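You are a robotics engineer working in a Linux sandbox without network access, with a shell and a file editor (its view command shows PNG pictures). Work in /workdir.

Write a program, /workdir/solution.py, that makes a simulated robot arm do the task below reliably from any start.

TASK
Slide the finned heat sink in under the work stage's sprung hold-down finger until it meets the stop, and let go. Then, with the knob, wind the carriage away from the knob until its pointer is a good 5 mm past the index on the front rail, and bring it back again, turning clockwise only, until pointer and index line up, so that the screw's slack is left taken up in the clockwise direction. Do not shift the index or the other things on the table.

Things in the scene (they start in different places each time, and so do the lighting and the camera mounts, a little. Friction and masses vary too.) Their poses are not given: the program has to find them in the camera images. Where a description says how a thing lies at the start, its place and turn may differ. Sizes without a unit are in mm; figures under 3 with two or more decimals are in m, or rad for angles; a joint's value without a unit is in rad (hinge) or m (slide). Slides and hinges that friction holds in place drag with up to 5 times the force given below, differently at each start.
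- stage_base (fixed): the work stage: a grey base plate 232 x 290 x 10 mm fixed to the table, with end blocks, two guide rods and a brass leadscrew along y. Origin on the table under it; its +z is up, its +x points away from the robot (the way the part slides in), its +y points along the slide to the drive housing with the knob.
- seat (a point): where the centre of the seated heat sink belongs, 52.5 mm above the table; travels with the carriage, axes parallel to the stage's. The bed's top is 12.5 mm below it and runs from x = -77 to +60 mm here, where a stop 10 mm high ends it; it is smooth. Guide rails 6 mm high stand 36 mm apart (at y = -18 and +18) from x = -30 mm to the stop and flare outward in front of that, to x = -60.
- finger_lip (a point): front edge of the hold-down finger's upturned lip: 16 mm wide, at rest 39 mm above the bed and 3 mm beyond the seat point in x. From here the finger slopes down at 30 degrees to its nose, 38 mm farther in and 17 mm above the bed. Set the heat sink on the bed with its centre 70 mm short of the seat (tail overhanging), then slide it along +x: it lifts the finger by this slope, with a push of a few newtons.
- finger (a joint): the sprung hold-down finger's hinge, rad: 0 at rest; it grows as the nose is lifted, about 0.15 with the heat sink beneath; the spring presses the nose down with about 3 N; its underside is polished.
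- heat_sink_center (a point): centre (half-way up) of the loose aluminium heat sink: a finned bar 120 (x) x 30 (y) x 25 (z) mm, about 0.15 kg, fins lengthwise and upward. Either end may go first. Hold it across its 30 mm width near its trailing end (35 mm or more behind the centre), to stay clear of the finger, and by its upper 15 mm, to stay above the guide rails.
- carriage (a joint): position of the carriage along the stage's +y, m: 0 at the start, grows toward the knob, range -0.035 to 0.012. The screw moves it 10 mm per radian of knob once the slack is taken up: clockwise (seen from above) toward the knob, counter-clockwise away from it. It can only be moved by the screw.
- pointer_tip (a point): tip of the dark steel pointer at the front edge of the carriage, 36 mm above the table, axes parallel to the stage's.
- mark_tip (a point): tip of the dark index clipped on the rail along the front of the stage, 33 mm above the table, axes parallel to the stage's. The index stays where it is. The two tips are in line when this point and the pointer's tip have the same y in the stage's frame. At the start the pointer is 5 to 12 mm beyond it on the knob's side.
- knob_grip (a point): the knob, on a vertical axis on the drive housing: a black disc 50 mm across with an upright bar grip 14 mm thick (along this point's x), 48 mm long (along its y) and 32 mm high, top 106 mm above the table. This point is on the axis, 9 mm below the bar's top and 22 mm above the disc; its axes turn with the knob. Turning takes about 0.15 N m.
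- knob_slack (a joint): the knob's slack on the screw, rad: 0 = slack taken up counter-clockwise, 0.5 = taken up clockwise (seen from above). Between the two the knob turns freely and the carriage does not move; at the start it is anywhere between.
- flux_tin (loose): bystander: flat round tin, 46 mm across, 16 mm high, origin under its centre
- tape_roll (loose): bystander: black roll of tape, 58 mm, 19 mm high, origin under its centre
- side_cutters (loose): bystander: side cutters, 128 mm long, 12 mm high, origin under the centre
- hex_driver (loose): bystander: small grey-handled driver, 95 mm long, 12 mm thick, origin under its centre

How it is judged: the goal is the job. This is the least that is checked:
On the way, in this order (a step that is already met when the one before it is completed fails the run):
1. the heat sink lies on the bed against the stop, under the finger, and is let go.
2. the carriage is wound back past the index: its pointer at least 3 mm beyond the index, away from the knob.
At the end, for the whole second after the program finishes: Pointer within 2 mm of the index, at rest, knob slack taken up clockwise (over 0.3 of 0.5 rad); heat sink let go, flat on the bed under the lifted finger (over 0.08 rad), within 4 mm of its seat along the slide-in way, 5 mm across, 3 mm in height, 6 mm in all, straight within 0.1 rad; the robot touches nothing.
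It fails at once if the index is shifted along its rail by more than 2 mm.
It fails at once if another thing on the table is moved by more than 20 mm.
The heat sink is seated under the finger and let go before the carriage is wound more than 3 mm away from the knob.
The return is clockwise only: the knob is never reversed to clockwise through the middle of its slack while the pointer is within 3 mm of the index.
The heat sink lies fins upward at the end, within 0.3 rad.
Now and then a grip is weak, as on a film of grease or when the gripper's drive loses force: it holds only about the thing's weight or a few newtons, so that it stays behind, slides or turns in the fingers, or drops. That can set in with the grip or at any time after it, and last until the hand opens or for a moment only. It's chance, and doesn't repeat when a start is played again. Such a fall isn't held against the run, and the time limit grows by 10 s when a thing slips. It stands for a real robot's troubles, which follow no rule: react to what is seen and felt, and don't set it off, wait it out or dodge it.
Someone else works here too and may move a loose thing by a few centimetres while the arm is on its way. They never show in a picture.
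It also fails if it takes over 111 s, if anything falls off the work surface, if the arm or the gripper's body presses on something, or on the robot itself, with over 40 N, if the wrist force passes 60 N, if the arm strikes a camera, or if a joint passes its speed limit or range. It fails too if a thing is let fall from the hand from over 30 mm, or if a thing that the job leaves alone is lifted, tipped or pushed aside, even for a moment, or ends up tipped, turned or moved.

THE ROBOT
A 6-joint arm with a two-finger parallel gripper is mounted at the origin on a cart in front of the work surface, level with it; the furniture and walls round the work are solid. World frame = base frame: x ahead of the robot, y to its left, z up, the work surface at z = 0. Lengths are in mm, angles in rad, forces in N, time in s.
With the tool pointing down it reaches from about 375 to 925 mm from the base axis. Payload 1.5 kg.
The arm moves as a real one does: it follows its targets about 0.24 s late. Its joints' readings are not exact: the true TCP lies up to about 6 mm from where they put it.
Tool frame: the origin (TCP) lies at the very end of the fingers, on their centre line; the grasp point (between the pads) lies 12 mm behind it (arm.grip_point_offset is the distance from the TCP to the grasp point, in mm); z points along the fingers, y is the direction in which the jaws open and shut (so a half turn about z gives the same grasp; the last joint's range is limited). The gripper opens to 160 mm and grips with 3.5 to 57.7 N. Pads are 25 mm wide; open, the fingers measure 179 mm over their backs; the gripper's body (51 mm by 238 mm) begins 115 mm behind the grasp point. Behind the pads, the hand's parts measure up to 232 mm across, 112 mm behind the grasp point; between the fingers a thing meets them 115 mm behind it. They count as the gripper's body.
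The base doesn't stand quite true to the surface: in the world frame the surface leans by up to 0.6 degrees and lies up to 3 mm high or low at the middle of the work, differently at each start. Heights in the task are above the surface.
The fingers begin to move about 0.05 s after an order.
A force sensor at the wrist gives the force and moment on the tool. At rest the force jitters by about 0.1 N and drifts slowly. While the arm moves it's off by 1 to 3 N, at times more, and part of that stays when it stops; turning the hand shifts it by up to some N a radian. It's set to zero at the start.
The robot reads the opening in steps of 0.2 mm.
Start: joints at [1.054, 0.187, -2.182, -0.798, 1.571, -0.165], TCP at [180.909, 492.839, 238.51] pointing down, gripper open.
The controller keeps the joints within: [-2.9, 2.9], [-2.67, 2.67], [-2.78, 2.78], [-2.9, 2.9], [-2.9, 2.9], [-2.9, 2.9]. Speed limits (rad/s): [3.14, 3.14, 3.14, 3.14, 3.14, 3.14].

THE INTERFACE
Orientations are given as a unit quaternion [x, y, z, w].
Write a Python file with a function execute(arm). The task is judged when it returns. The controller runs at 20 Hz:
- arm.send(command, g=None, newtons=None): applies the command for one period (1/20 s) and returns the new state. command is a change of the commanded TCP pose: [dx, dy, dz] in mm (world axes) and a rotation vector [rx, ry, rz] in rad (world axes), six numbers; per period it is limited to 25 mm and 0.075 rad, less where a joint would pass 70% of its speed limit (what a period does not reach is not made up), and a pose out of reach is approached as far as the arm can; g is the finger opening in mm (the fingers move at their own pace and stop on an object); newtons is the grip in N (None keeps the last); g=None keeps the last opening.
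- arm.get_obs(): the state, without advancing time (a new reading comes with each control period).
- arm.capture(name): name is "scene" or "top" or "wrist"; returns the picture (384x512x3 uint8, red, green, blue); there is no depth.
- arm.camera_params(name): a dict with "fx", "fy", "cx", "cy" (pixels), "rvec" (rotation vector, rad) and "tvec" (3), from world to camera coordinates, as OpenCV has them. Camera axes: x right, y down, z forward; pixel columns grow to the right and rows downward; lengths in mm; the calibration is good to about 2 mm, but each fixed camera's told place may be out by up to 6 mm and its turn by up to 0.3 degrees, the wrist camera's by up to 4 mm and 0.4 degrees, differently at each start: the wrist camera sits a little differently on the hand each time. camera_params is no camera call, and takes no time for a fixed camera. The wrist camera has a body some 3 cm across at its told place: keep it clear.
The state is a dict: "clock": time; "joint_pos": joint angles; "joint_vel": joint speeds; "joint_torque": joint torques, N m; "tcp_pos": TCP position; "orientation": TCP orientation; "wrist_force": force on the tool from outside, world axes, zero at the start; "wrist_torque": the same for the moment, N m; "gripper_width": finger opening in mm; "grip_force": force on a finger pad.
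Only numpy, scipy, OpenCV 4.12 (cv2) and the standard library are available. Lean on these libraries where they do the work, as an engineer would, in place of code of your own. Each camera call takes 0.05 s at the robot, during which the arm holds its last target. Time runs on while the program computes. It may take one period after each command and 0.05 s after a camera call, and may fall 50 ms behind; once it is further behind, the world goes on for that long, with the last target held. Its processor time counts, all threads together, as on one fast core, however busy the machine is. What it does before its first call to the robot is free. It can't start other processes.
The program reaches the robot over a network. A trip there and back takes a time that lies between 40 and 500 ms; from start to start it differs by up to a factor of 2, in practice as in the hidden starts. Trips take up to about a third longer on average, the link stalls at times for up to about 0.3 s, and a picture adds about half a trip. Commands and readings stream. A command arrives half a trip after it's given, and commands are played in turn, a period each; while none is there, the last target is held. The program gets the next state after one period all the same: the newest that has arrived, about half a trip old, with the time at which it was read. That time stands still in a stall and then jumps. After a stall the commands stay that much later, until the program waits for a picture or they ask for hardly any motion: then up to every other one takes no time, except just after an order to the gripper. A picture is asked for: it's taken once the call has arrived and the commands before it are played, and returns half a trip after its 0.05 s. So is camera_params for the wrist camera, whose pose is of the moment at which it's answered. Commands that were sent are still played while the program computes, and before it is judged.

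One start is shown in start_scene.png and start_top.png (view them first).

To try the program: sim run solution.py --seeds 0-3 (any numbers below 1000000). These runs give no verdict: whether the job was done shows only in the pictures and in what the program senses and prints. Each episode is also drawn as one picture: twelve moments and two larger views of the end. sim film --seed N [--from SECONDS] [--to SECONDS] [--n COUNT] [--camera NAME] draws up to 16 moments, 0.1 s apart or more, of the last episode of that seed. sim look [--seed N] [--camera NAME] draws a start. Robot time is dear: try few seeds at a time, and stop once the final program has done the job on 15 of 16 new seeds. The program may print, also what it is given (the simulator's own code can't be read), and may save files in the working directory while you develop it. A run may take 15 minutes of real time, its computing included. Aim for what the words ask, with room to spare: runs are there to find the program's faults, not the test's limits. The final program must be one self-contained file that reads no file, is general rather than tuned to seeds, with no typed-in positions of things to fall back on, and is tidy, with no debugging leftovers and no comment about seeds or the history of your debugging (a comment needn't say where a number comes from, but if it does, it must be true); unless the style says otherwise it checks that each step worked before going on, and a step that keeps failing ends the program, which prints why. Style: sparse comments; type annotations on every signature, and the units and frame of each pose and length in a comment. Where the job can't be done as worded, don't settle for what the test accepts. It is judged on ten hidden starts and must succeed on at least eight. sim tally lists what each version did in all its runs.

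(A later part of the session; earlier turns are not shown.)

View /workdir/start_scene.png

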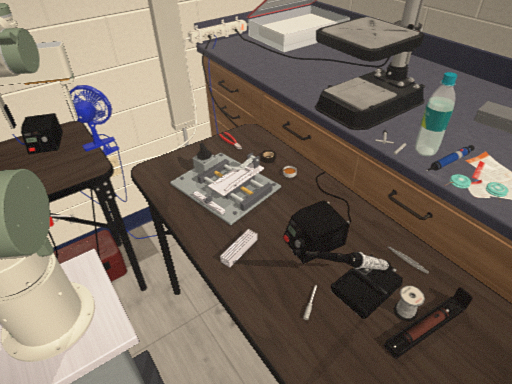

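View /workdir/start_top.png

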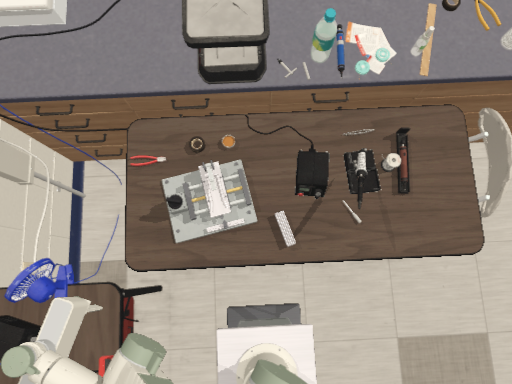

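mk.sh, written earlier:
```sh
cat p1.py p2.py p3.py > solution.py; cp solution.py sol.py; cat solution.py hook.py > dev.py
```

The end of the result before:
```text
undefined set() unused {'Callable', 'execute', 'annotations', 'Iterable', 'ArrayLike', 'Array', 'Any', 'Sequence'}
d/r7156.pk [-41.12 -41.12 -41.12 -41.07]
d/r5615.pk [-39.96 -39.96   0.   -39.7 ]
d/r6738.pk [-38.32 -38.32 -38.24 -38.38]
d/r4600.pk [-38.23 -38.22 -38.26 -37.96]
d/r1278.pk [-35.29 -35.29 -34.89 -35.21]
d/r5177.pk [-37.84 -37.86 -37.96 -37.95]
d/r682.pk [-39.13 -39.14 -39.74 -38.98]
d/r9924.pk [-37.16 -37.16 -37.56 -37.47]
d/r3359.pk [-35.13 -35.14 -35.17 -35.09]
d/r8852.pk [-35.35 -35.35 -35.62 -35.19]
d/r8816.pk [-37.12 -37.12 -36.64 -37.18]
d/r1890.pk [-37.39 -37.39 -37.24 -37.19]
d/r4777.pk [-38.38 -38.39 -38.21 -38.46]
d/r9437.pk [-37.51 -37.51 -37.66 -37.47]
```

```bash
cd /workdir && sh mk.sh && sim run solution.py --seeds 200-202
```

```bash
cd /workdir && cat p1.py
```

```bash
cd /workdir && cat p2.py; head -c 16000 p3.py
```

```bash
cd /workdir && tail -c +16001 p3.py
```

```text
undefined set() unused {'Array', 'annotations', 'Any', 'Iterable', 'execute', 'Sequence', 'Callable', 'ArrayLike'}
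seed 200: ran (61.1 s, 0.72 s of it while the program computed)
  peaks (forces smoothed over 0.04 s; joint_speed as a share of its limit): {'wrist_N': 23.29, 'joint_speed': 0.46}
  printed:
    Done: heat sink seated, pointer +0.1 mm from the index
seed 201: ran (60.34 s, 0.73 s of it while the program computed)
  peaks (forces smoothed over 0.04 s; joint_speed as a share of its limit): {'wrist_N': 29.92, 'joint_speed': 0.46}
  printed:
    Done: heat sink seated, pointer +0.3 mm from the index
seed 202: ran (58.43 s, 0.88 s of it while the program computed)
  peaks (forces smoothed over 0.04 s; joint_speed as a share of its limit): {'wrist_N': 27.05, 'joint_speed': 0.57}
  printed:
    Done: heat sink seated, pointer +0.3 mm from the index
seed 200 drawn, picture: /workdir/pics/film_38_200.png
seed 201 drawn, picture: /workdir/pics/film_38_201.png
seed 202 drawn, picture: /workdir/pics/film_38_202.png
3 run
```

```text
"""Seat the heat sink on the work stage, then wind the pointer onto the index, clockwise last.

Units everywhere: lengths in mm, angles in rad, forces in N, times in s, image places in px.
A pose is a 4x4 matrix, in the world frame unless its comment names another one.
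  stage frame: on the table, x = 0 at the seat, y = 0 in the middle of the base plate,
               +x the way the sink slides in, +y toward the knob, +z up.
  sink frame:  under the heat sink's centre, x along the fins, +z up.
  tool frame:  at the TCP, +z along the fingers, y across the jaws, +x toward the wrist camera.
An edge list is an (N, 2, 3) array of short segments, each seen with its bright side on the left.
"""
from __future__ import annotations

from collections.abc import Callable, Iterable, Sequence
from dataclasses import dataclass
from itertools import product
from typing import Any

import cv2
import numpy as np
from numpy.linalg import inv, norm
from numpy.typing import ArrayLike
from scipy.ndimage import distance_transform_edt, label, map_coordinates
from scipy.optimize import least_squares
from scipy.spatial.transform import Rotation

Array = np.ndarray

# Stage frame, mm.
PLATE_FRONT, PLATE_BACK, PLATE_HALF_WIDTH, PLATE_TOP = -126.3, 104.6, 144.5, 10.0
BED_FRONT, BED_HALF_WIDTH, BED_TOP = -77.0, 35.0, 40.0
CARRIAGE_HOME = -30.0
KNOB_Y, DISC_RADIUS, DISC_BOTTOM, DISC_TOP, BAR_TOP = 105.0, 25.0, 70.5, 75.0, 106.0
KNOB_TCP_HEIGHT = 85.0
SET_DOWN_X = -66.0
NEARLY_SEATED = -12.0  # from this x on, the sink has lifted the finger and only the stop resists it
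CARRY_HEIGHT = BED_TOP + 23.0  # clears the guide rails even if the sink slides down to the fingertips
# Sink frame, mm.
SINK_LENGTH, SINK_WIDTH, SINK_HEIGHT = 120.0, 30.0, 25.0
FIN_COUNT, FIN_PITCH = 5, 6.75
SINK_TCP_HEIGHT = 10.5
TAIL_GRIP_X, TAIL_TCP_HEIGHT = -46.0, 12.5
# Seen from above, in the thing's own frame: x from, x to, y from, y to (mm) and brightness.
STAGE_LOOK = ((PLATE_FRONT, PLATE_BACK, -PLATE_HALF_WIDTH, PLATE_HALF_WIDTH, 0.7),
              (-65, 65, 57, 75, 0.2), (-65, 65, -143, -125, 0.2),
              (BED_FRONT, 110, -65, 5, 1.0), (-22, 22, 83, 127, -0.2))
SINK_LOOK = ((-SINK_LENGTH / 2, SINK_LENGTH / 2, -SINK_WIDTH / 2, SINK_WIDTH / 2, 1.0),)

BAR_THICKNESS, BAR_LENGTH = 14.0, 48.0  # mm
SCREW_LEAD = 10.0  # mm of carriage per rad of knob
OVERRUN = 7.5  # mm that the pointer is wound past the index
STRIPED = 0.35  # stripiness above which fins are taken to show
BEST_SIGHT_YAW = -0.7  # rad, stage frame: the hand on the knob then sees the whole carriage
OPENING = 52.0  # mm between the pads when reaching for something
HOVER = 32.0  # mm above a grip at which the hand stops to look
FIRM_GRIP, LIGHT_GRIP = 54.0, 16.0  # N
PERIOD = 0.05  # s


class Failure(Exception):
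    """A step did not work."""


# ---------------------------------------------------------------- geometry

def poses(values: Array) -> Array:
    """Poses from rows of x, y, z, yaw, pitch, roll."""
    frames = np.tile(np.eye(4), (len(values), 1, 1))
    frames[:, :3, :3] = Rotation.from_euler("ZYX", values[:, 3:]).as_matrix()
    frames[:, :3, 3] = values[:, :3]
    return frames


def pose(x: float = 0.0, y: float = 0.0, z: float = 0.0, yaw: float = 0.0,
         pitch: float = 0.0, roll: float = 0.0) -> Array:
    return poses(np.array([[x, y, z, yaw, pitch, roll]], float))[0]


def tool_down(x: float, y: float, z: float, yaw: float = 0.0, pitch: float = 0.0) -> Array:
    """Tool pose with the fingers pointing down and the camera side facing along yaw."""
    return pose(x, y, z, yaw, pitch, np.pi)


def raised(frame: Array, height: float) -> Array:
    return pose(z=height) @ frame


def yaw_of(frame: Array) -> float:
    return float(np.arctan2(frame[1, 0], frame[0, 0]))


def apply(frame: Array, points: ArrayLike) -> Array:
    points = np.asarray(points, float)
    return (points.reshape(-1, 3) @ frame[:3, :3].T + frame[:3, 3]).reshape(points.shape)


def grid(*axes: ArrayLike) -> Array:
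    return np.stack(np.meshgrid(*axes, indexing="ij"), axis=-1).astype(float)


def around(reach: float, step: float) -> Array:
    count = round(reach / step)
    return np.arange(-count, count + 1) * step


def chain(points: Array) -> Array:
    return np.stack([points[:-1], points[1:]], axis=1)


def line(start: ArrayLike, end: ArrayLike, count: int) -> Array:
    return chain(np.linspace(start, end, count + 1))


def arc(centre: ArrayLike, radius: float, start: float, end: float, count: int) -> Array:
    angles = np.linspace(start, end, count + 1)
    return chain(centre + radius * np.c_[np.cos(angles), np.sin(angles), 0 * angles])


def with_mirror(edges: Array) -> Array:
    """The edges and their mirror image in y = 0."""
    return np.concatenate([edges, (edges * [1, -1, 1])[:, ::-1]])


# ---------------------------------------------------------------- pictures

def sample(image: Array, pixels: Array, outside: float = np.nan) -> Array:
    places = pixels.reshape(len(pixels), -1, 2).astype(np.float32)
    values = cv2.remap(image, places, None, cv2.INTER_LINEAR, borderValue=outside)
    return values.reshape(pixels.shape[:-1] + image.shape[2:])


def read_camera(params: dict[str, Any]) -> tuple[Array, Array]:
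    """Intrinsic matrix (px) and world pose of a camera."""
    intrinsics = np.array([[params["fx"], 0, params["cx"]], [0, params["fy"], params["cy"]], [0, 0, 1]])
    world_to_camera = pose(*params["tvec"])
    world_to_camera[:3, :3] = Rotation.from_rotvec(np.array(params["rvec"])).as_matrix()
    return intrinsics, inv(world_to_camera)


def warmth(rgb: Array) -> Array:
    """How brown each pixel is; shadows hardly change it."""
    return (rgb[..., 0] - rgb[..., 2]) / (rgb[..., 0] + rgb[..., 2] + 4)


def dark_side(pixels: Array) -> Array:
    """Unit normals of image segments (..., 2, 2), pointing to their dark side."""
    along = pixels[..., 1, :] - pixels[..., 0, :]
    return along[..., ::-1] * [-1, 1] / norm(along, axis=-1, keepdims=True)


@dataclass
class Fit:
    params: Array
    visible: Array  # per segment
    matched: Array  # per segment

    def share(self, part: slice = slice(None)) -> float:
        return float(self.matched[part].sum() / max(self.visible[part].sum(), 4))


class View:
    """A picture and the world pose of the camera that took it."""

    def __init__(self, image: Array, intrinsics: Array, camera: Array) -> None:
        self.rgb = image.astype(np.float32)
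        self.grey = self.rgb.mean(axis=2)
        self.intrinsics = intrinsics
        self.camera = camera

    def project(self, points: Array) -> Array:
        rays = apply(self.intrinsics @ inv(self.camera)[:3], points)
        return rays[..., :2] / rays[..., 2:]

    def eye_in(self, frame: Array) -> Array:
        return apply(inv(frame), self.camera[:3, 3])

    def hide(self, corners: Array) -> None:
        """Blank out a convex body, given by its world corners."""
        hull = cv2.convexHull(self.project(corners.reshape(-1, 3)).round().astype(np.int32))
        self.grey[cv2.fillConvexPoly(np.zeros(self.grey.shape, np.uint8), hull, 1) > 0] = np.nan

    def contrast(self, candidates: Array, reach: float) -> Array:
        """Score of each world edge list in a stack, from the brightness reach px to either side."""
        pixels = self.project(candidates)
        middles, across = (pixels[..., 0, :] + pixels[..., 1, :]) / 2, reach * dark_side(pixels)
        ratio = (sample(self.grey, middles - across) + 15) / (sample(self.grey, middles + across) + 15)
        return np.nan_to_num(np.tanh(1.5 * np.log(ratio)), nan=0.1).mean(axis=-1)

    def find_edges(self, edges: Array, reach: float) -> tuple[Array, Array, Array]:
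        """Per segment: the image edge within reach px, its normal (zero if none), and if it is in sight."""
        pixels = self.project(edges)
        normals = dark_side(pixels)
        offsets = around(reach + 1.5, 0.25)
        stations = np.linspace(pixels[:, 0], pixels[:, 1], 9, axis=1)[:, 1:-1]
        profiles = sample(self.grey, stations[:, :, None] + normals[:, None, None] * offsets[:, None])
        profiles = profiles.mean(axis=1)
        visible = np.isfinite(profiles).all(axis=1)
        bright, dark, offsets = profiles[:, :-8], profiles[:, 8:], offsets[4:-4]
        drop = np.nan_to_num(bright - dark)
        peak = np.arange(len(edges)), (drop * (1 - 0.4 * (offsets / reach) ** 2)).argmax(axis=1)
        weights = np.maximum(drop - 0.6 * drop[peak][:, None], 1e-9)
        weights *= abs(offsets - offsets[peak[1], None]) < 1.6
        shift = weights @ offsets / weights.sum(axis=1)
        clear = visible & (drop[peak] > 0.05 * (bright[peak] + dark[peak] + 30))
        return pixels.mean(axis=1) + normals * shift[:, None], normals * clear[:, None], visible

    def fit(self, model: Callable[[Array], Array], spread: Sequence[float],
            reaches: Sequence[float]) -> Fit:
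        """Fit the parameters of a world edge model; each is expected within its spread of zero."""
        def residuals(params: Array, found: Array, normals: Array) -> Array:
            misses = ((self.project(model(params)).mean(axis=1) - found) * normals).sum(axis=1)
            return np.r_[misses, np.tile(0.1 * params / spread, 16)]

        best = np.zeros(len(spread))
        for reach in reaches:
            found, normals, visible = self.find_edges(model(best), reach)
            best = least_squares(residuals, best, args=(found, normals), loss="cauchy",
                                 f_scale=reach / 5, x_scale=spread, ftol=1e-3, max_nfev=20).x
        misses = residuals(best, found, normals)[:len(found)]
        return Fit(best, visible, normals.any(axis=1) & (abs(misses) < 0.9))

    def search(self, frame: Array, edges: Array, shifts: Array, turns: Array, reach: float) -> Array:
        """The frame, turned and shifted so that its edges match the picture best."""
        shifts = shifts.reshape(-1, 3)
        scores = [self.contrast(apply(frame @ pose(yaw=turn), edges + shifts[:, None, None]), reach)
                  for turn in turns]
        turn, shift = np.unravel_index(np.argmax(scores), (len(turns), len(shifts)))
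        return frame @ pose(yaw=turns[turn]) @ pose(*shifts[shift])


# ---------------------------------------------------------------- fixed cameras

def match_look(top: View, look: Sequence[Sequence[float]], yaws: Array,
               excluded: Callable[[Array], Array] | None = None) -> tuple[float, Array]:
    """Best match of a look on the table within the arm's reach: correlation and pose."""
    step, border, height = 4.0, 12.0, 18.0  # mm
    ground = grid(600 + around(420, step), around(680, step), [height])[:, :, 0]  # world
    brightness = cv2.GaussianBlur(np.log(top.grey + 25), (0, 0), 0.7)
    flat = sample(brightness - np.median(brightness), top.project(ground), 0.0)
    x0, x1, y0, y1 = np.array(look[0][:4]) + border * np.array([-1, 1, -1, 1])
    axis = around(np.hypot(max(-x0, x1), max(-y0, y1)), step)
    half = len(axis) // 2
    centres = ground[half:-half, half:-half]
    allowed = (centres[..., 0] > 320) & (norm(centres, axis=-1) < 850)
    if excluded:
        allowed &= ~excluded(centres)
    best = (-1.0, np.eye(4))
    for yaw in yaws:
        x, y, _ = np.moveaxis(apply(pose(yaw=-yaw), grid(axis, axis, [0])[:, :, 0]), -1, 0)
        template = np.zeros(x.shape, np.float32)
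        for left, right, low, high, shade in look:
            template[(left <= x) & (x <= right) & (low <= y) & (y <= high)] = shade
        mask = ((x0 <= x) & (x <= x1) & (y0 <= y) & (y <= y1)).astype(np.float32)
        scores = cv2.matchTemplate(flat, template, cv2.TM_CCOEFF_NORMED, mask=mask)
        scores = np.where(allowed & (abs(scores) <= 1), scores, -1.0)
        peak = np.unravel_index(scores.argmax(), scores.shape)
        if scores[peak] > best[0]:
            best = (float(scores[peak]), pose(*centres[peak][:2], 0.0, yaw))
    return best


def over_plate(stage: Array, points: Array, margin: float) -> Array:
    x, y, _ = np.moveaxis(apply(inv(stage), points), -1, 0)
    return (PLATE_FRONT - margin < x) & (x < PLATE_BACK + margin) & (abs(y) < PLATE_HALF_WIDTH + margin)


def table_front(top: View) -> float:
    """World x (mm) of the table's edge nearest the robot."""
    xs = np.arange(240.0, 640.0, 4.0)
    smooth = cv2.GaussianBlur(top.rgb, (0, 0), 0.8)
    colours = np.median(sample(smooth, top.project(grid(xs, around(450, 10), 0)[:, :, 0]), 0.0), axis=1)
    wood = np.median(colours[len(xs) // 3:], axis=0)
    return float(xs[np.argmax(norm(colours - wood, axis=1) < 0.25 * norm(wood))])


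class Clutter:
    """Distance to the space that the black soldering gear may fill, from its two silhouettes."""

    STEP = 10.0  # mm
    BULKY_HEIGHT, SLENDER_HEIGHT = 100.0, 200.0  # mm: the station's box, the iron's handle

    def __init__(self, top: View, scene: View, stage: Array) -> None:
        voxels = grid(580 + around(240, self.STEP), around(560, self.STEP),
                      140 + around(110, self.STEP))  # world
        self.origin, self.stage, self.table_front = voxels[0, 0, 0], stage, table_front(top)
        filled = ~over_plate(stage, voxels, 0.0) & (voxels[..., 2] <= self.SLENDER_HEIGHT)
        for view in (top, scene):
            pixels, smooth = view.project(voxels), cv2.GaussianBlur(view.rgb, (0, 0), 0.8)
            wood = np.median(sample(smooth, pixels[:, :, 0], 0.0).reshape(-1, 3), axis=0)
            black = np.float32((warmth(smooth) < 0.78 * warmth(wood)) & (smooth[..., 0] < 0.9 * wood[0]))
            if view is top:
                cores = cv2.erode(cv2.morphologyEx(black, cv2.MORPH_CLOSE, np.ones((5, 5))), np.ones((11, 11)))
                lumps, _ = label(cv2.dilate(black, np.ones((3, 3))) * cv2.dilate(cores, np.ones((65, 65))))
                black *= np.isin(lumps, lumps[(cores > 0) & (lumps > 0)])
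                bulky = sample(cv2.dilate(cores, np.ones((21, 21))), pixels, 0.0) > 0.5
                filled &= ~bulky | (voxels[..., 2] <= self.BULKY_HEIGHT)
            else:
                black = cv2.morphologyEx(black, cv2.MORPH_CLOSE, np.ones((15, 15)))
            filled &= sample(cv2.dilate(black, np.ones((5, 5))), pixels, 0.0) > 0.05
        lumps, _ = label(filled, np.ones((3, 3, 3)))
        filled &= np.bincount(lumps.ravel())[lumps] > 4
        self.distances = distance_transform_edt(~filled) * self.STEP

    def clearance(self, points: Array) -> Array:
        """Distance (mm) from each world point."""
        cells = np.moveaxis((points - self.origin) / self.STEP, -1, 0)
        return map_coordinates(self.distances, cells, order=1, mode="nearest")


# ---------------------------------------------------------------- wrist camera

@dataclass
class Stage:
    frame: Array  # world pose of the stage frame
    carriage: float = CARRIAGE_HOME  # y of the seat and the pointer, stage frame, mm

    def seat(self) -> Array:
        """World pose of the sink frame when the sink is seated."""
        return self.frame @ pose(0.0, self.carriage, BED_TOP)


def pad_edges(opening: float) -> Array:
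    """Borders of the black pads against the fingers, tool frame."""
    y = opening / 2 + 2.85
    return with_mirror(np.concatenate([line((11.4, y, -4), (11.4, y, -62), 8),
                                       line((10, y, -67.6), (-10, y, -67.6), 5)]))


def base_edges(eye: Array) -> Array:
    """Edges of the stage's fixed parts as seen from eye, both in the stage frame."""
    front, back, side, z = PLATE_FRONT, PLATE_BACK, PLATE_HALF_WIDTH, PLATE_TOP
    facing = np.arctan2(eye[1] - KNOB_Y, eye[0])
    return np.concatenate([
        line((-50, side, z), (-120, side, z), 6), line((98, side, z), (50, side, z), 4),
        line((-120, -side, z), (-85, -side, z), 3), line((78, -side, z), (98, -side, z), 2),
        line((front, 139, z), (front, 40, z), 8), line((front, -115, z), (front, -139, z), 2),
        line((back, -139, z), (back, -90, z), 4), line((back, 25, z), (back, 139, z), 9),
        line((-105, 29.8, 22.7), (-115, 29.8, 22.7), 1), line((-115, -99.8, 22.7), (-105, -99.8, 22.7), 1),
        arc((0, KNOB_Y, DISC_BOTTOM), DISC_RADIUS, facing + 1.5, facing - 1.5, 10)])


def carriage_edges() -> Array:
    """Edges of the bed and its screws, stage frame, for a carriage at y = 0."""
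    return with_mirror(np.concatenate([
        line((70, BED_HALF_WIDTH, BED_TOP), (-74, BED_HALF_WIDTH, BED_TOP), 10),
        line((BED_FRONT, 32, BED_TOP), (BED_FRONT, 0, BED_TOP), 3),
        *(arc((x, 30.0, BED_TOP + 1), 3.3, 2 * np.pi, 0, 6) for x in (-19.8, 50.4))]))


def measure_stage(view: View, stage: Stage, play: float = 0.0) -> Stage:
    """Refine the stage's pose; its carriage may have moved by up to play mm."""
    fixed, moving = base_edges(view.eye_in(stage.frame)), carriage_edges()
    frame, carriage = stage.frame, stage.carriage
    if play:
        frame = frame @ pose(*view.fit(lambda p: apply(frame @ pose(*p), fixed), (2, 2, 1), (5, 2)).params)
        found = view.search(frame @ pose(y=carriage), moving, grid(0, around(play, 0.5), 0), np.zeros(1), 1.5)
        carriage = (inv(frame) @ found)[1, 3]

    def model(params: Array) -> Array:
        return apply(frame @ pose(*params[:6]), np.concatenate([moving + [0, carriage + params[6], 0], fixed]))

    fit = view.fit(model, (4, 4, 4, 0.02, 0.008, 0.008, 3 if play else 0.01), (3, 2) if play else (7, 4, 2))
    if min(fit.share(), fit.share(slice(len(moving)))) < 0.5 or fit.matched.sum() < 15:
        raise Failure("the wrist camera cannot make out the stage")
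    return Stage(frame @ pose(*fit.params[:6]), carriage + fit.params[6])


def measure_index(view: View, stage: Stage) -> float:
    """The index's y in the stage frame, mm. It shows grey against the wood, and dark on its rail."""
    tinted = View(np.maximum(130 - 400 * warmth(view.rgb), 0)[..., None], view.intrinsics, view.camera)
    cues = ((tinted, with_mirror(line((-120, 7, 28), (-125, 7, 28), 2))),  # edges in the stage frame
            (view, with_mirror(line((-114, 7.3, 27), (-104, 7.3, 27), 3))))
    ys = stage.carriage + around(20, 0.25)
    shifts = grid(0, ys, 0).reshape(-1, 1, 1, 3)
    y = ys[np.argmax(sum(picture.contrast(apply(stage.frame, edges + shifts), 1.5) for picture, edges in cues))]
    for picture, edges in cues:
        fit = picture.fit(lambda p: apply(stage.frame @ pose(y=y + p[0]), edges), (3,), (3, 2))
        if fit.share() > 0.6 and abs(fit.params[0]) < 1.5:
            return float(y + fit.params[0])
    raise Failure("the wrist camera cannot make out the index")


def measure_bar(view: View, stage: Stage) -> float:
    """Direction of the knob's bar in the stage frame, in (-pi, 0], from its silhouette."""
    ends = [arc((sign * (BAR_LENGTH / 2 - 3), side * (BAR_THICKNESS / 2 - 3), z), 3, 0, 2 * np.pi, 8)[:, 0]
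            for sign, side, z in product((-1, 1), (-1, 1), (DISC_TOP, BAR_TOP - 1.5))]
    knob = stage.frame @ pose(y=KNOB_Y)
    disc = view.project(apply(knob, arc((0, 0, DISC_TOP), DISC_RADIUS, 0, 2 * np.pi, 32)[:, 0]))
    zoom, corner = 3, disc.mean(axis=0) - 70  # px
    patch = sample(view.grey, corner + grid(*[np.arange(140 * zoom) / zoom] * 2)[..., ::-1])

    def region(pixels: Array) -> Array:
        hull = cv2.convexHull(((pixels - corner) * zoom).round().astype(np.int32))
        return cv2.fillConvexPoly(np.zeros(patch.shape, np.uint8), hull, 1) > 0

    on_disc = region(disc)
    limit = 1.25 * np.nanpercentile(patch[on_disc], 85) + 12
    blackness = np.nan_to_num(np.clip((limit - patch) / 8, -1, 1)) * ~on_disc
    angles = np.linspace(0, -np.pi, 120, endpoint=False)
    scores = [blackness[region(view.project(apply(knob @ pose(yaw=angle), np.concatenate(ends))))].sum()
              for angle in angles]
    if max(scores) < 100 * zoom ** 2:
        raise Failure("the wrist camera cannot make out the knob's bar")
    return float(angles[np.argmax(scores)])


def sink_edges(eye: Array) -> Array:
    """Silhouette of the heat sink as seen from eye, both in the sink frame."""
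    x, y = SINK_LENGTH / 2, SINK_WIDTH / 2
    edges = []
    for sign in (1, -1):
        z = 0.0 if sign * eye[1] > y else SINK_HEIGHT - 1
        edges.append(line((sign * (x - 3), sign * y, z), (-sign * (x - 3), sign * y, z), 10))
        z = 0.0 if sign * eye[0] > x else SINK_HEIGHT - 0.5
        edges += [line((sign * x, fin - sign, z), (sign * x, fin + sign, z), 1)
                  for fin in around(FIN_COUNT // 2 * FIN_PITCH, FIN_PITCH)]
    return np.concatenate(edges)


def measure_sink(view: View, guess: Array, play: float) -> Array | None:
    """World pose of the sink, seen against the table within play mm of the guess; None if not there."""
    sink = guess
    for shifts, turns, reach in ((grid(around(play, 4), around(play, 4), 0), around(play / 100, 0.08), 4.5),
                                 (grid(around(4, 2), around(4, 1), 0), around(0.06, 0.02), 2.0),
                                 (grid(around(8, 1), around(3, 1), around(10, 2)), around(0.02, 0.02), 1.5)):
        sink = view.search(sink, sink_edges(view.eye_in(sink)), shifts, turns, reach)
    edges = sink_edges(view.eye_in(sink))
    fit = view.fit(lambda p: apply(sink @ pose(*p), edges), (4, 4, 6, 0.05), (3, 2))
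    if fit.matched.reshape(2, -1)[:, -FIN_COUNT:].sum(axis=1).min() < 2:
        # Its height shows only in its apparent length, so with an end unseen the guess stands.
        sink = raised(sink, guess[2, 3] - sink[2, 3])
        fit = view.fit(lambda p: apply(sink @ pose(*p), edges), (4, 4, 0.01, 0.05), (6, 3, 2))
    return sink @ pose(*fit.params) if fit.share() > 0.55 and fit.matched.sum() >= 12 else None


def stripiness(view: View, sink: Array, stations: Array) -> Array:
    """How well (up to 1) the picture repeats from fin to fin, at each x (mm) of the sink frame."""
    pitch = 13  # samples per fin
    tops = apply(sink, grid(stations, around(2 * FIN_PITCH, FIN_PITCH / pitch), SINK_HEIGHT)[:, :, 0])
    shades = cv2.blur(np.log(sample(view.rgb.mean(axis=2), view.project(tops), 0.0) + 15), (1, 3))
    ripple = np.tanh((shades - cv2.blur(shades, (pitch, 1))) / 0.04)
    return (ripple[:, pitch:] * ripple[:, :-pitch]).mean(axis=1) / ((ripple ** 2).mean(axis=1) + 0.05)


def measure_on_bed(view: View, stage: Stage) -> float | None:
    """The x of the sink's centre in the stage frame (mm), from where its fins end; None if not on the bed."""
    stations = np.arange(-12.0, BED_FRONT - SINK_LENGTH / 2, -1.0)
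    evidence = stripiness(view, stage.seat(), stations) - STRIPED
    if (evidence > 0).sum() < 20:
        return None
    centre = min(float(stations[np.cumsum(evidence).argmax()]) + SINK_LENGTH / 2 + 1, 0.0)
    # The fins' shadow is striped too, but unlike the sink it cannot hide the bed's front edge.
    _, normals, _ = view.find_edges(apply(stage.seat(), line((BED_FRONT, 15, 0), (BED_FRONT, -10, 0), 6)), 1.5)
    return max(centre, NEARLY_SEATED) if centre > -45 and normals.any(axis=1).mean() > 0.7 else centre
```

```text


# ---------------------------------------------------------------- arm

def between(start: Array, end: Array, shares: Array) -> Array:
    """Poses along the straight way; the hand turns the way round that its last joint allows."""
    ends = [np.r_[frame[:3, 3], Rotation.from_matrix((frame @ pose(roll=np.pi))[:3, :3]).as_euler("ZYX")]
            for frame in (start, end)]
    for values, frame in zip(ends, (start, end)):
        values[3] = np.arctan2(frame[1, 3], frame[0, 3]) - last_joint(frame)
    return poses(ends[0] + np.outer(shares, ends[1] - ends[0])) @ pose(roll=np.pi)


def last_joint(tool: Array) -> float:
    """Rough angle of joint 6 for a world tool pose that points down."""
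    return float((np.arctan2(tool[1, 3], tool[0, 3]) - yaw_of(tool) + np.pi) % (2 * np.pi) - np.pi)


def turn_between(start: Array, end: Array) -> Array:
    return Rotation.from_matrix(end[:3, :3] @ start[:3, :3].T).as_rotvec()


def ramp(seconds: float) -> Array:
    """Shares of a smooth move, one for each period, the last being 1."""
    return (1 - np.cos(np.linspace(0, np.pi, int(seconds / PERIOD) + 2)[1:])) / 2


def never() -> bool:
    return False


class Robot:
    def __init__(self, arm: Any) -> None:
        self.arm = arm
        self.intrinsics, camera = read_camera(arm.camera_params("wrist"))
        self.state = arm.get_obs()
        self.mount = inv(self.tool) @ camera  # wrist camera pose, tool frame
        self.target = self.tool  # commanded tool pose

    @property
    def tool(self) -> Array:
        frame = pose(*self.state["tcp_pos"])
        frame[:3, :3] = Rotation.from_quat(self.state["orientation"]).as_matrix()
        return frame

    @property
    def force(self) -> Array:
        return np.array(self.state["wrist_force"])

    @property
    def opening(self) -> float:
        return float(self.state["gripper_width"])

    @property
    def squeeze(self) -> float:
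        return float(self.state["grip_force"])

    def step(self, target: Array) -> None:
        self.state = self.arm.send(np.r_[target[:3, 3] - self.target[:3, 3], turn_between(self.target, target)])
        self.target = target

    def wait(self, seconds: float, until: Callable[[], bool] = never) -> bool:
        for _ in range(round(seconds / PERIOD)):
            self.step(self.target)
            if until():
                return True
        return False

    def follow(self, path: Iterable[Array], until: Callable[[], bool], limit: float) -> bool:
        """Play one pose a period; True if `until` cut it short. A force rise over limit is a failure."""
        ceiling = norm(self.force) + limit
        for target in path:
            self.step(target)
            if norm(self.force) > ceiling:
                push = self.force
                self.ease_off()
                raise Failure(f"the hand met a force of {norm(push):.0f} N")
            if until():
                return True
        return False

    def ease_off(self) -> None:
        """Take the target back to where the hand was when it last reported."""
        shift = self.tool[:3, 3] - self.target[:3, 3]
        count = int(norm(shift) / 12) + 1
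        for _ in range(count):
            self.step(pose(*shift / count) @ self.target)

    def move(self, goal: Array, speed: float = 250.0, dwell: float = 0.0,
             until: Callable[[], bool] = never, limit: float = 15.0) -> bool:
        """Smooth straight move to a world tool pose at a mean speed (mm/s), then dwell s there."""
        probes = between(self.target, goal, np.linspace(0, 1, 5))
        angle = sum(norm(turn_between(a, b)) for a, b in zip(probes, probes[1:]))
        distance = norm(goal[:3, 3] - self.target[:3, 3])
        shares = ramp(max(distance / speed, angle / 0.85, np.sqrt(distance / 220), np.sqrt(angle / 1.2)))
        return self.follow([*between(self.target, goal, shares), *[goal] * round(dwell / PERIOD)], until, limit)

    def touch(self, way: Array, newtons: float, speed: float) -> bool:
        """Creep along way (world, mm) at speed (mm/s) until the force against it has grown by newtons."""
        start, before, length = self.target, self.force, norm(way)
        travel = np.minimum(np.arange(0, length + 0.6 * speed, speed * PERIOD), length)
        touched = self.follow([pose(*way * done / length) @ start for done in travel],
                              lambda: (before - self.force) @ way > newtons * length, 30.0)
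        if touched:
            self.ease_off()
        return touched

    def twist(self, angle: float, until: Callable[[], bool]) -> bool:
        """Turn about the fingers' axis, counter-clockwise from above, giving way to any force over 4 N."""
        def path() -> Iterable[Array]:
            turns = angle * np.diff(ramp(max(abs(angle) / 0.55, 0.4)), prepend=0.0)
            for turn in np.r_[turns, np.zeros(9)]:
                give = 0.04 * PERIOD * self.force * (1 - 4 / max(norm(self.force), 4))  # world, mm
                yield pose(*give) @ self.target @ pose(yaw=-turn)

        return self.follow(path(), until, 30.0)

    def order_jaws(self, opening: float, newtons: float = 40.0) -> None:
        self.state = self.arm.send(np.zeros(6), g=opening, newtons=newtons)

    def open(self, opening: float) -> None:
        self.order_jaws(opening)
        if not self.wait(3.0, lambda: self.opening > opening - 3):
            raise Failure("the hand does not open")

    def grip(self, width: float, newtons: float) -> bool:
        """Close the hand; True if it stopped on something of the given width."""
        history = [self.opening]

        def stopped() -> bool:
            history.append(self.opening)
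            return self.opening < width + 2.5 and np.ptp(history[-5:]) < 0.3

        self.order_jaws(0.0, newtons)
        self.wait(2.5, stopped)
        return abs(self.opening - width) < 2.5

    def look(self, settle: float = 0.45, hide_hand: bool = True) -> View:
        self.wait(settle)
        image = self.arm.capture("wrist")
        self.state = self.arm.get_obs()
        view = View(image, self.intrinsics, self.tool @ self.mount)
        if hide_hand:
            inner = self.opening / 2 - 0.5
            finger = np.array([(x, y, z) for x in (-14, 14) for z, back in ((1, 11), (-122, 14))
                               for y in (inner, inner + back)])  # tool frame
            root = grid((-22, 22), (inner, inner + 60), (-122, -140))
            for part, side in product((finger, root), (1, -1)):
                view.hide(apply(self.tool, part * (1, side, 1)))
        return view

    def look_from(self, name: str) -> View:
        return View(self.arm.capture(name), *read_camera(self.arm.camera_params(name)))

    def calibrate_camera(self) -> None:
        """Correct the wrist camera's mount from where it sees the pads."""
        view, edges = self.look(0.8, hide_hand=False), pad_edges(self.opening)
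        seen = view.search(self.tool, edges, grid(around(7, 1), around(7, 1), around(4, 2)), np.zeros(1), 2)
        fit = view.fit(lambda p: apply(seen @ pose(*p), edges), (3, 3, 3, 0.006, 0.006, 0.006), (4, 2))
        if fit.share() < 0.7:
            raise Failure("the wrist camera cannot make out the pads")
        self.mount = inv(seen @ pose(*fit.params)) @ view.camera


# ---------------------------------------------------------------- planning round the clutter

# Points on the gripper's body, the wrist and its camera, tool frame, mm.
BODY_POINTS = np.concatenate([block.reshape(-1, 3) for block in (
    grid((-26, 0, 26), np.linspace(-119, 119, 11), (-123, -150, -180, -210)),
    grid((-35, 35), (-35, 35), (-240, -270)),
    grid((45, 70, 100), (5, 40), (-182, -212)))])
SINK_POINTS = grid(np.linspace(-48, 48, 5), 0, SINK_HEIGHT / 2).reshape(-1, 3)  # along its core, sink frame, mm
WANTED_CLEARANCE, LEAST_CLEARANCE = 30.0, 10.0  # mm
DETOURS = list(product((40, 0, -35, -70, -110), (-70, -30, 0, 40, 80, 130, 190)))  # world x, y shifts, mm
MAX_TWIST = 2.65  # rad of joint 6
WRIST_POINT = (0.0, 0.0, -275.0)  # tool frame, mm
MIN_REACH = 375.0  # mm from the base axis to the wrist


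@dataclass
class Hold:
    tool: Array  # tool pose, sink frame
    width: float  # mm between the pads: the sink's width, or its length when held end to end

    @property
    def endwise(self) -> bool:
        return self.width == SINK_LENGTH

    @property
    def opening(self) -> float:
        return self.width + OPENING - SINK_WIDTH

    @property
    def points(self) -> Array:
        """Points on the open hand, tool frame, mm."""
        back = self.opening / 2 + 10
        return np.concatenate([BODY_POINTS, grid((-13, 13), (-back, back), np.linspace(0, -100, 5)).reshape(-1, 3)])

    @property
    def loaded_points(self) -> Array:
        return np.concatenate([self.points, apply(inv(self.tool), SINK_POINTS)])


CENTRE_HOLD = Hold(tool_down(0, 0, SINK_TCP_HEIGHT), SINK_WIDTH)


def hazard(clutter: Clutter, tools: ArrayLike, points: Array) -> Array:
    """Cost of each world tool pose: tool-frame points near the clutter, or the TCP near the table's edge.

    It is infinite too close to the clutter and where the arm cannot go.
    """
    tools = np.asarray(tools)
    turns, places = tools[:, :3, :3], tools[:, :3, 3]
    clearance = clutter.clearance(points @ turns.transpose(0, 2, 1) + places[:, None]).min(axis=1)
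    wrist = (turns @ WRIST_POINT + places)[:, :2]
    reach = norm(wrist, axis=1)
    twist = np.arccos(np.clip((wrist[:, 1] * turns[:, 0, 1] - wrist[:, 0] * turns[:, 1, 1]) / reach, -1, 1))
    allowed = (clearance > LEAST_CLEARANCE) & (reach > MIN_REACH) & (twist < MAX_TWIST)
    crowding = np.maximum(WANTED_CLEARANCE - clearance, 0)
    brink = np.maximum(clutter.table_front + 50 - places[:, 0], 0)
    return np.where(allowed, 0.4 * crowding ** 2 + 0.015 * brink ** 2, np.inf)


def plan_way(clutter: Clutter, start: Array, end: Array, points: Array) -> tuple[float, list[Array]]:
    """Cost and waypoints (world tool poses) of the safest short way, straight or by one stop."""
    def worst(stops: list[Array]) -> float:
        legs = [between(a, b, np.linspace(0, 1, 24)) for a, b in zip([start, *stops], stops)]
        return float(hazard(clutter, np.concatenate(legs), points).max())

    good_enough = hazard(clutter, [start, end], points).max() + 5
    least, best = worst([end]), [end]
    if least <= good_enough:
        return least, best
    along = between(start, end, np.linspace(0, 1, 4))
    vias = np.array([pose(x, y) @ frame for frame in along for x, y in DETOURS])
    lengths = norm(vias[:, :3, 3] - start[:3, 3], axis=1) + norm(vias[:, :3, 3] - end[:3, 3], axis=1)
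    usable = hazard(clutter, vias, points) < min(least, good_enough + 100)
    usable &= ~over_plate(clutter.stage, vias[:, :3, 3], 40.0)
    for via in vias[usable][np.argsort(lengths[usable])]:
        cost = worst([via, end])
        if cost < least:
            least, best = cost, [via, end]
        if least <= good_enough:
            break
    return least, best


def plan_gate(clutter: Clutter, stage: Array) -> Array:
    """World pose in the open, beside the stage, at which the carried sink is checked."""
    gates = [stage @ pose(SET_DOWN_X - back, -PLATE_HALF_WIDTH - 45, CARRY_HEIGHT) for back in range(10, 100, 15)]
    room_ahead = CENTRE_HOLD.loaded_points + (15, 0, 0)  # tool frame, mm
    points = np.concatenate([CENTRE_HOLD.loaded_points, room_ahead])
    return gates[int(hazard(clutter, gates @ CENTRE_HOLD.tool, points).argmin())]


def plan_hold(clutter: Clutter, sink: Array, gate: Array, bed: Array) -> tuple[Array, Hold]:
    """The most central, upright hold that gets the sink past the clutter; end to end if need be.

    sink, gate and bed are world poses of the sink. The first is returned with its leading end along +x.
    """
    options = []
    grips = [(x, 0.0, SINK_WIDTH) for x in around(45, 15)] + [(0, side * np.pi / 2, SINK_LENGTH) for side in (1, -1)]
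    for flip, (x, yaw, width), pitch in product((0, np.pi), grips, around(0.6, 0.15)):
        frame = sink @ pose(yaw=flip)
        hold = Hold(tool_down(x, 0, SINK_TCP_HEIGHT + 8 * abs(pitch), yaw, pitch), width)
        grasp = frame @ hold.tool
        tools = [grasp, raised(grasp, HOVER), raised(grasp, CARRY_HEIGHT), gate @ hold.tool]
        cost = abs(x) + 40 * abs(pitch) + 60 * abs(yaw) + 6 * abs(last_joint(grasp) - last_joint(tools[-1]))
        cost += hazard(clutter, tools if yaw else [*tools, bed @ hold.tool], hold.points).max()
        hand = apply(grasp, hold.points)
        cost += 150 * over_plate(clutter.stage, hand[hand[:, 2] < BED_TOP], 4.0).any()
        options.append((cost, frame, hold))
    least, best = np.inf, None
    for cost, frame, hold in sorted(options, key=lambda option: option[0])[:30]:
        if cost + 15 < least:
            above = raised(frame @ hold.tool, CARRY_HEIGHT)
            cost += plan_way(clutter, above, gate @ hold.tool, hold.loaded_points)[0]
            if cost < least:
                least, best = cost, (frame, hold)
    if best is None:
        raise Failure("no grip on the heat sink keeps clear of the soldering gear")
    return best


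# ---------------------------------------------------------------- the job

# Tool poses in the stage frame, mm.
SURVEY_VIEW = tool_down(-80, -14, 135)
KNOB_VIEW = tool_down(25, KNOB_Y + 10, BAR_TOP + 22)
OUT_OF_TOP_VIEW = tool_down(-80, 130, 170)
# Tool pose in the frame of the seated sink, mm.
BED_VIEW = tool_down(-112, 0, SINK_HEIGHT + 17)


def persist(step: Callable[[], None], recover: Callable[[], None], tries: int = 4) -> None:
    for left in reversed(range(tries)):
        try:
            return step()
        except Failure as failure:
            if not left:
                raise
            print(f"Trying again: {failure}")
            recover()


def survey(robot: Robot, rough: Array) -> tuple[Stage, float]:
    """Calibrate the wrist camera, then measure the stage (from a rough world pose) and the index's y on it."""
    robot.move(rough @ SURVEY_VIEW)
    robot.calibrate_camera()
    view = robot.look(0.0)
    robot.target = robot.tool  # the first reading was taken before the arm had settled
    edges = np.concatenate([base_edges(view.eye_in(rough)), carriage_edges() + [0, CARRIAGE_HOME, 0]])
    frame = view.search(rough, edges, grid(around(30, 3), around(30, 3), 0), around(0.06, 0.03), 4)
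    stage = measure_stage(view, measure_stage(view, Stage(frame)), 3.0)
    return stage, measure_index(view, stage)


class Job:
    def __init__(self, robot: Robot) -> None:
        self.robot = robot
        top, scene = robot.look_from("top"), robot.look_from("scene")
        score, rough = match_look(top, STAGE_LOOK, around(0.6, 0.06))
        if score < 0.5:
            raise Failure("the top camera does not show the stage")
        self.stage, self.index = survey(robot, rough)  # index: y in the stage frame, mm
        self.top_correction = pose(*self.stage.frame[:2, 3] - rough[:2, 3])  # world, mm
        top.camera = self.top_correction @ top.camera
        self.sink = self.spot_sink(top)  # world pose, as last seen on the table
        self.clutter = Clutter(top, scene, self.stage.frame)
        self.gate = plan_gate(self.clutter, self.stage.frame)  # world pose of the sink
        self.hold = CENTRE_HOLD
        self.on_bed = np.nan  # x of the sink's centre in the stage frame, mm
        self.wound_past = False

    def run(self) -> None:
        self.enter_gate()
        persist(self.bring_sink, self.find_sink_again)
        persist(self.slide_sink, self.release_on_bed)
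        persist(self.set_pointer, self.let_go)

    @property
    def gap(self) -> float:
        """How far the pointer is from the index toward the knob, mm."""
        return self.stage.carriage - self.index

    def spot_sink(self, top: View) -> Array:
        score, sink = match_look(top, SINK_LOOK, around(1.5, 0.12),
                                 lambda points: over_plate(self.stage.frame, points, 10.0))
        if score < 0.77:
            raise Failure("the top camera does not show the heat sink on the table")
        return sink

    def let_go(self) -> None:
        self.robot.open(self.hold.opening)
        self.robot.move(raised(self.robot.target, HOVER), limit=25.0)

    # ------------------------------------------------------------ heat sink

    def travel(self, goal: Array, points: Array, speed: float = 200.0,
               until: Callable[[], bool] = never) -> bool:
        cost, stops = plan_way(self.clutter, self.robot.target, goal, points)
        if cost == np.inf:
            raise Failure("the soldering gear is in the way")
        return any(self.robot.move(stop, speed, dwell=0.15, until=until) for stop in stops)

    def bring_sink(self) -> None:
        robot = self.robot
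        self.pick_up()
        self.carry_to_gate()
        if self.hold.endwise:
            self.put_down()
            self.let_go()
            self.pick_up()
            self.carry_to_gate()
        resting = self.stage.seat() @ pose(SET_DOWN_X) @ self.hold.tool
        if not robot.move(raised(resting, CARRY_HEIGHT - BED_TOP), 150, dwell=0.3, until=self.hand_empty):
            self.lower(resting)
        self.release_on_bed()

    def hand_empty(self) -> bool:
        return self.robot.opening < self.hold.width - 3

    def release_on_bed(self) -> None:
        """Let go, then measure the stage and the sink's place on its bed."""
        self.let_go()
        self.robot.move(self.stage.seat() @ BED_VIEW)
        view = self.robot.look(0.6)
        self.stage = measure_stage(view, self.stage, 14.0)
        centre = measure_on_bed(view, self.stage)
        if centre is None:
            raise Failure("the heat sink is not on the bed")
        self.on_bed = centre

    def pick_up(self) -> None:
        robot, planned_for = self.robot, None
        for _ in range(5):
            if planned_for is None or norm(self.sink[:2, 3] - planned_for) > 5:
                self.approach()
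                planned_for = self.sink[:2, 3]
            robot.move(raised(self.sink @ self.hold.tool, HOVER))
            view = robot.look()
            seen = measure_sink(view, self.sink, 52)
            if seen is None:
                raise Failure("the wrist camera does not show the heat sink lying fins upward")
            change, self.sink = inv(self.sink) @ seen, seen
            if norm(change[:3, 3]) < 3 and abs(yaw_of(change)) < 0.04:
                break
        else:
            raise Failure("the heat sink does not stay in one place")
        if not self.hold.endwise and np.percentile(stripiness(view, self.sink, around(50, 1)), 80) < STRIPED:
            raise Failure("the heat sink does not lie fins upward")
        robot.move(self.sink @ self.hold.tool, 28, dwell=0.4, limit=6.0)
        if not robot.grip(self.hold.width, FIRM_GRIP):
            raise Failure("the hand did not close on the heat sink")

    def approach(self) -> None:
        """Choose a hold on the sink and bring the open hand over it."""
        robot = self.robot
        self.sink, hold = plan_hold(self.clutter, self.sink, self.gate, self.stage.seat() @ pose(SET_DOWN_X))
        hover, above = (raised(self.sink @ hold.tool, height) for height in (HOVER, CARRY_HEIGHT))
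        costs = hazard(self.clutter, between(robot.target, hover, np.linspace(0, 1, 40)), hold.points)
        straight = costs.max() < max(costs[0], costs[-1]) + 5
        if not straight:
            self.back_to_gate()
            robot.move(self.gate @ hold.tool)
        self.hold = hold
        robot.order_jaws(hold.opening)
        if not straight:
            self.travel(above, hold.points)

    def back_to_gate(self) -> None:
        goal = self.gate @ self.hold.tool
        self.robot.move(raised(self.robot.target, max(goal[2, 3] - self.robot.target[2, 3], 0.0)))
        self.travel(goal, self.hold.points)

    def carry_to_gate(self) -> None:
        robot, hold = self.robot, self.hold
        lost = (robot.move(raised(robot.target, CARRY_HEIGHT), 80, dwell=0.2, until=self.hand_empty)
                or self.travel(self.gate @ hold.tool, hold.loaded_points, 150, self.hand_empty))
        seen = None if lost else measure_sink(robot.look(), self.gate, 8)
        if self.hand_empty():
            raise Failure("the heat sink slipped out of the hand")
        slip = None if seen is None else (hold.tool @ inv(robot.tool) @ seen)[:3, 3]  # sink frame, mm
        if slip is None or abs(slip[0]) > 8 or abs(slip[2]) > 7 or robot.squeeze < 0.9 * FIRM_GRIP:
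            self.put_down()
            raise Failure("the heat sink is not firm in the hand")
        self.hold = Hold(pose(-slip[0]) @ hold.tool, hold.width)

    def put_down(self) -> None:
        """Set the sink on the table under the gate, gripping loosely so that it can settle level."""
        self.robot.order_jaws(0.0, LIGHT_GRIP)
        self.sink = raised(self.gate, -CARRY_HEIGHT)
        self.lower(self.sink @ self.hold.tool)

    def lower(self, resting: Array) -> None:
        """Lower the sink until it is felt to rest, at about the given world tool pose."""
        self.robot.move(raised(resting, 12), 35, dwell=0.3)
        if not self.robot.touch(np.array([0.0, 0.0, -19.0]), 2.5, 6.0):
            print("The heat sink was not felt to touch down")

    def find_sink_again(self) -> None:
        robot, frame = self.robot, self.stage.frame
        self.let_go()
        if not over_plate(frame, robot.target[:3, 3], 40.0):
            self.back_to_gate()
        robot.move(raised(robot.target, 150 - robot.target[2, 3]))
        robot.move(frame @ OUT_OF_TOP_VIEW, dwell=0.2)
        top = robot.look_from("top")
        top.camera = self.top_correction @ top.camera
        self.sink = self.spot_sink(top)
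        robot.move(frame @ SURVEY_VIEW)
        self.enter_gate()

    def enter_gate(self) -> None:
        self.hold = CENTRE_HOLD
        self.robot.order_jaws(OPENING)
        self.robot.move(raised(self.gate @ self.hold.tool, 15))

    def slide_sink(self) -> None:
        robot, seat, start = self.robot, self.stage.seat(), self.on_bed
        tail = tool_down(TAIL_GRIP_X, 0, TAIL_TCP_HEIGHT)  # sink frame
        robot.move(seat @ pose(start, 0, 28) @ tail)
        robot.move(seat @ pose(start) @ tail, 28, dwell=0.4, limit=6.0)
        if not robot.grip(SINK_WIDTH, LIGHT_GRIP):
            raise Failure("the hand did not close on the heat sink's tail")
        if start < NEARLY_SEATED:
            for x, speed in ((-28.0, 25), (-6.0, 9)):  # sink's x in the stage frame (mm), mm/s
                start = max(start, x)
                robot.move(seat @ pose(start) @ tail, speed, limit=22.0)
        robot.wait(0.6)
        if not robot.touch((7 - start) * seat[:3, 0], 4.0, 2.5):
            raise Failure("the heat sink did not meet the stop")
        self.release_on_bed()
        if self.on_bed < NEARLY_SEATED:
            raise Failure("the heat sink stuck short of the stop")

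    # ------------------------------------------------------------ knob

    def set_pointer(self) -> None:
        if self.gap > 0.5:
            self.wound_past = False
        self.grip_knob()
        if not self.wound_past:
            self.wind(lambda: self.gap + OVERRUN, 1, 1.0)
            self.wound_past = True
        # The return stops 1 mm short and makes up the rest after another look.
        self.wind(lambda: -self.gap - (1.0 if self.gap < -2.5 else 0.0), -1, 0.3)
        self.let_go()
        self.robot.order_jaws(2 * OPENING)
        self.robot.move(self.stage.frame @ SURVEY_VIEW)
        view = self.robot.look()
        self.stage = measure_stage(view, self.stage, 4.0)
        self.index = measure_index(view, self.stage)
        if abs(self.gap) > 1.2:
            raise Failure(f"the pointer is {self.gap:+.1f} mm from the index")

    def grip_knob(self) -> None:
        robot = self.robot
        robot.order_jaws(2 * OPENING)
        climb = BAR_TOP + 18 - (inv(self.stage.frame) @ robot.target)[2, 3]  # mm
        robot.move(raised(robot.target, max(climb, 0.0)))
        robot.m
```

```text
ove(self.stage.frame @ KNOB_VIEW)
        view = robot.look()
        self.stage = measure_stage(view, self.stage, 22.0)
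        bar = measure_bar(view, self.stage)
        # Of the two equal grips, take the one whose coming turn keeps the carriage best in sight.
        coming = (self.gap if self.wound_past else self.gap + OVERRUN) / SCREW_LEAD
        bar += np.pi * round((BEST_SIGHT_YAW - bar - coming / 2) / np.pi)
        hold = tool_down(0, KNOB_Y, KNOB_TCP_HEIGHT, bar)  # stage frame
        robot.order_jaws(OPENING)
        robot.move(raised(self.stage.frame @ hold, HOVER))
        robot.move(self.stage.frame @ hold, 40, limit=6.0)
        self.stage = measure_stage(robot.look(), self.stage, 2.0)
        robot.move(self.stage.frame @ hold, dwell=0.3)
        if not robot.grip(BAR_THICKNESS, FIRM_GRIP):
            raise Failure("the hand did not close on the knob")

    def wind(self, remaining: Callable[[], float], sense: int, tolerance: float) -> None:
        """Turn one way only (sense +1: counter-clockwise) until under tolerance mm of travel remain.

        No turn allows for the slack, so none can carry the pointer too far.
        """
        robot = self.robot

        def pried_open() -> bool:
            return abs(robot.opening - BAR_THICKNESS) > 3

        for _ in range(7):
            if remaining() < tolerance:
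                return
            angle = sense * remaining() / SCREW_LEAD
            if abs(last_joint(robot.target) - angle) > MAX_TWIST:
                raise Failure("the hand cannot turn any farther")
            if robot.twist(angle, pried_open):
                robot.wait(0.5)
                raise Failure("the knob turned in the fingers")
            self.stage = measure_stage(robot.look(0.1), self.stage, remaining() + 3)
        raise Failure("the carriage does not follow the knob")


def execute(arm: Any) -> None:
    try:
        job = Job(Robot(arm))
        job.run()
        print(f"Done: heat sink seated, pointer {job.gap:+.1f} mm from the index")
    except Failure as failure:
        print(f"Stopped: {failure}")
```

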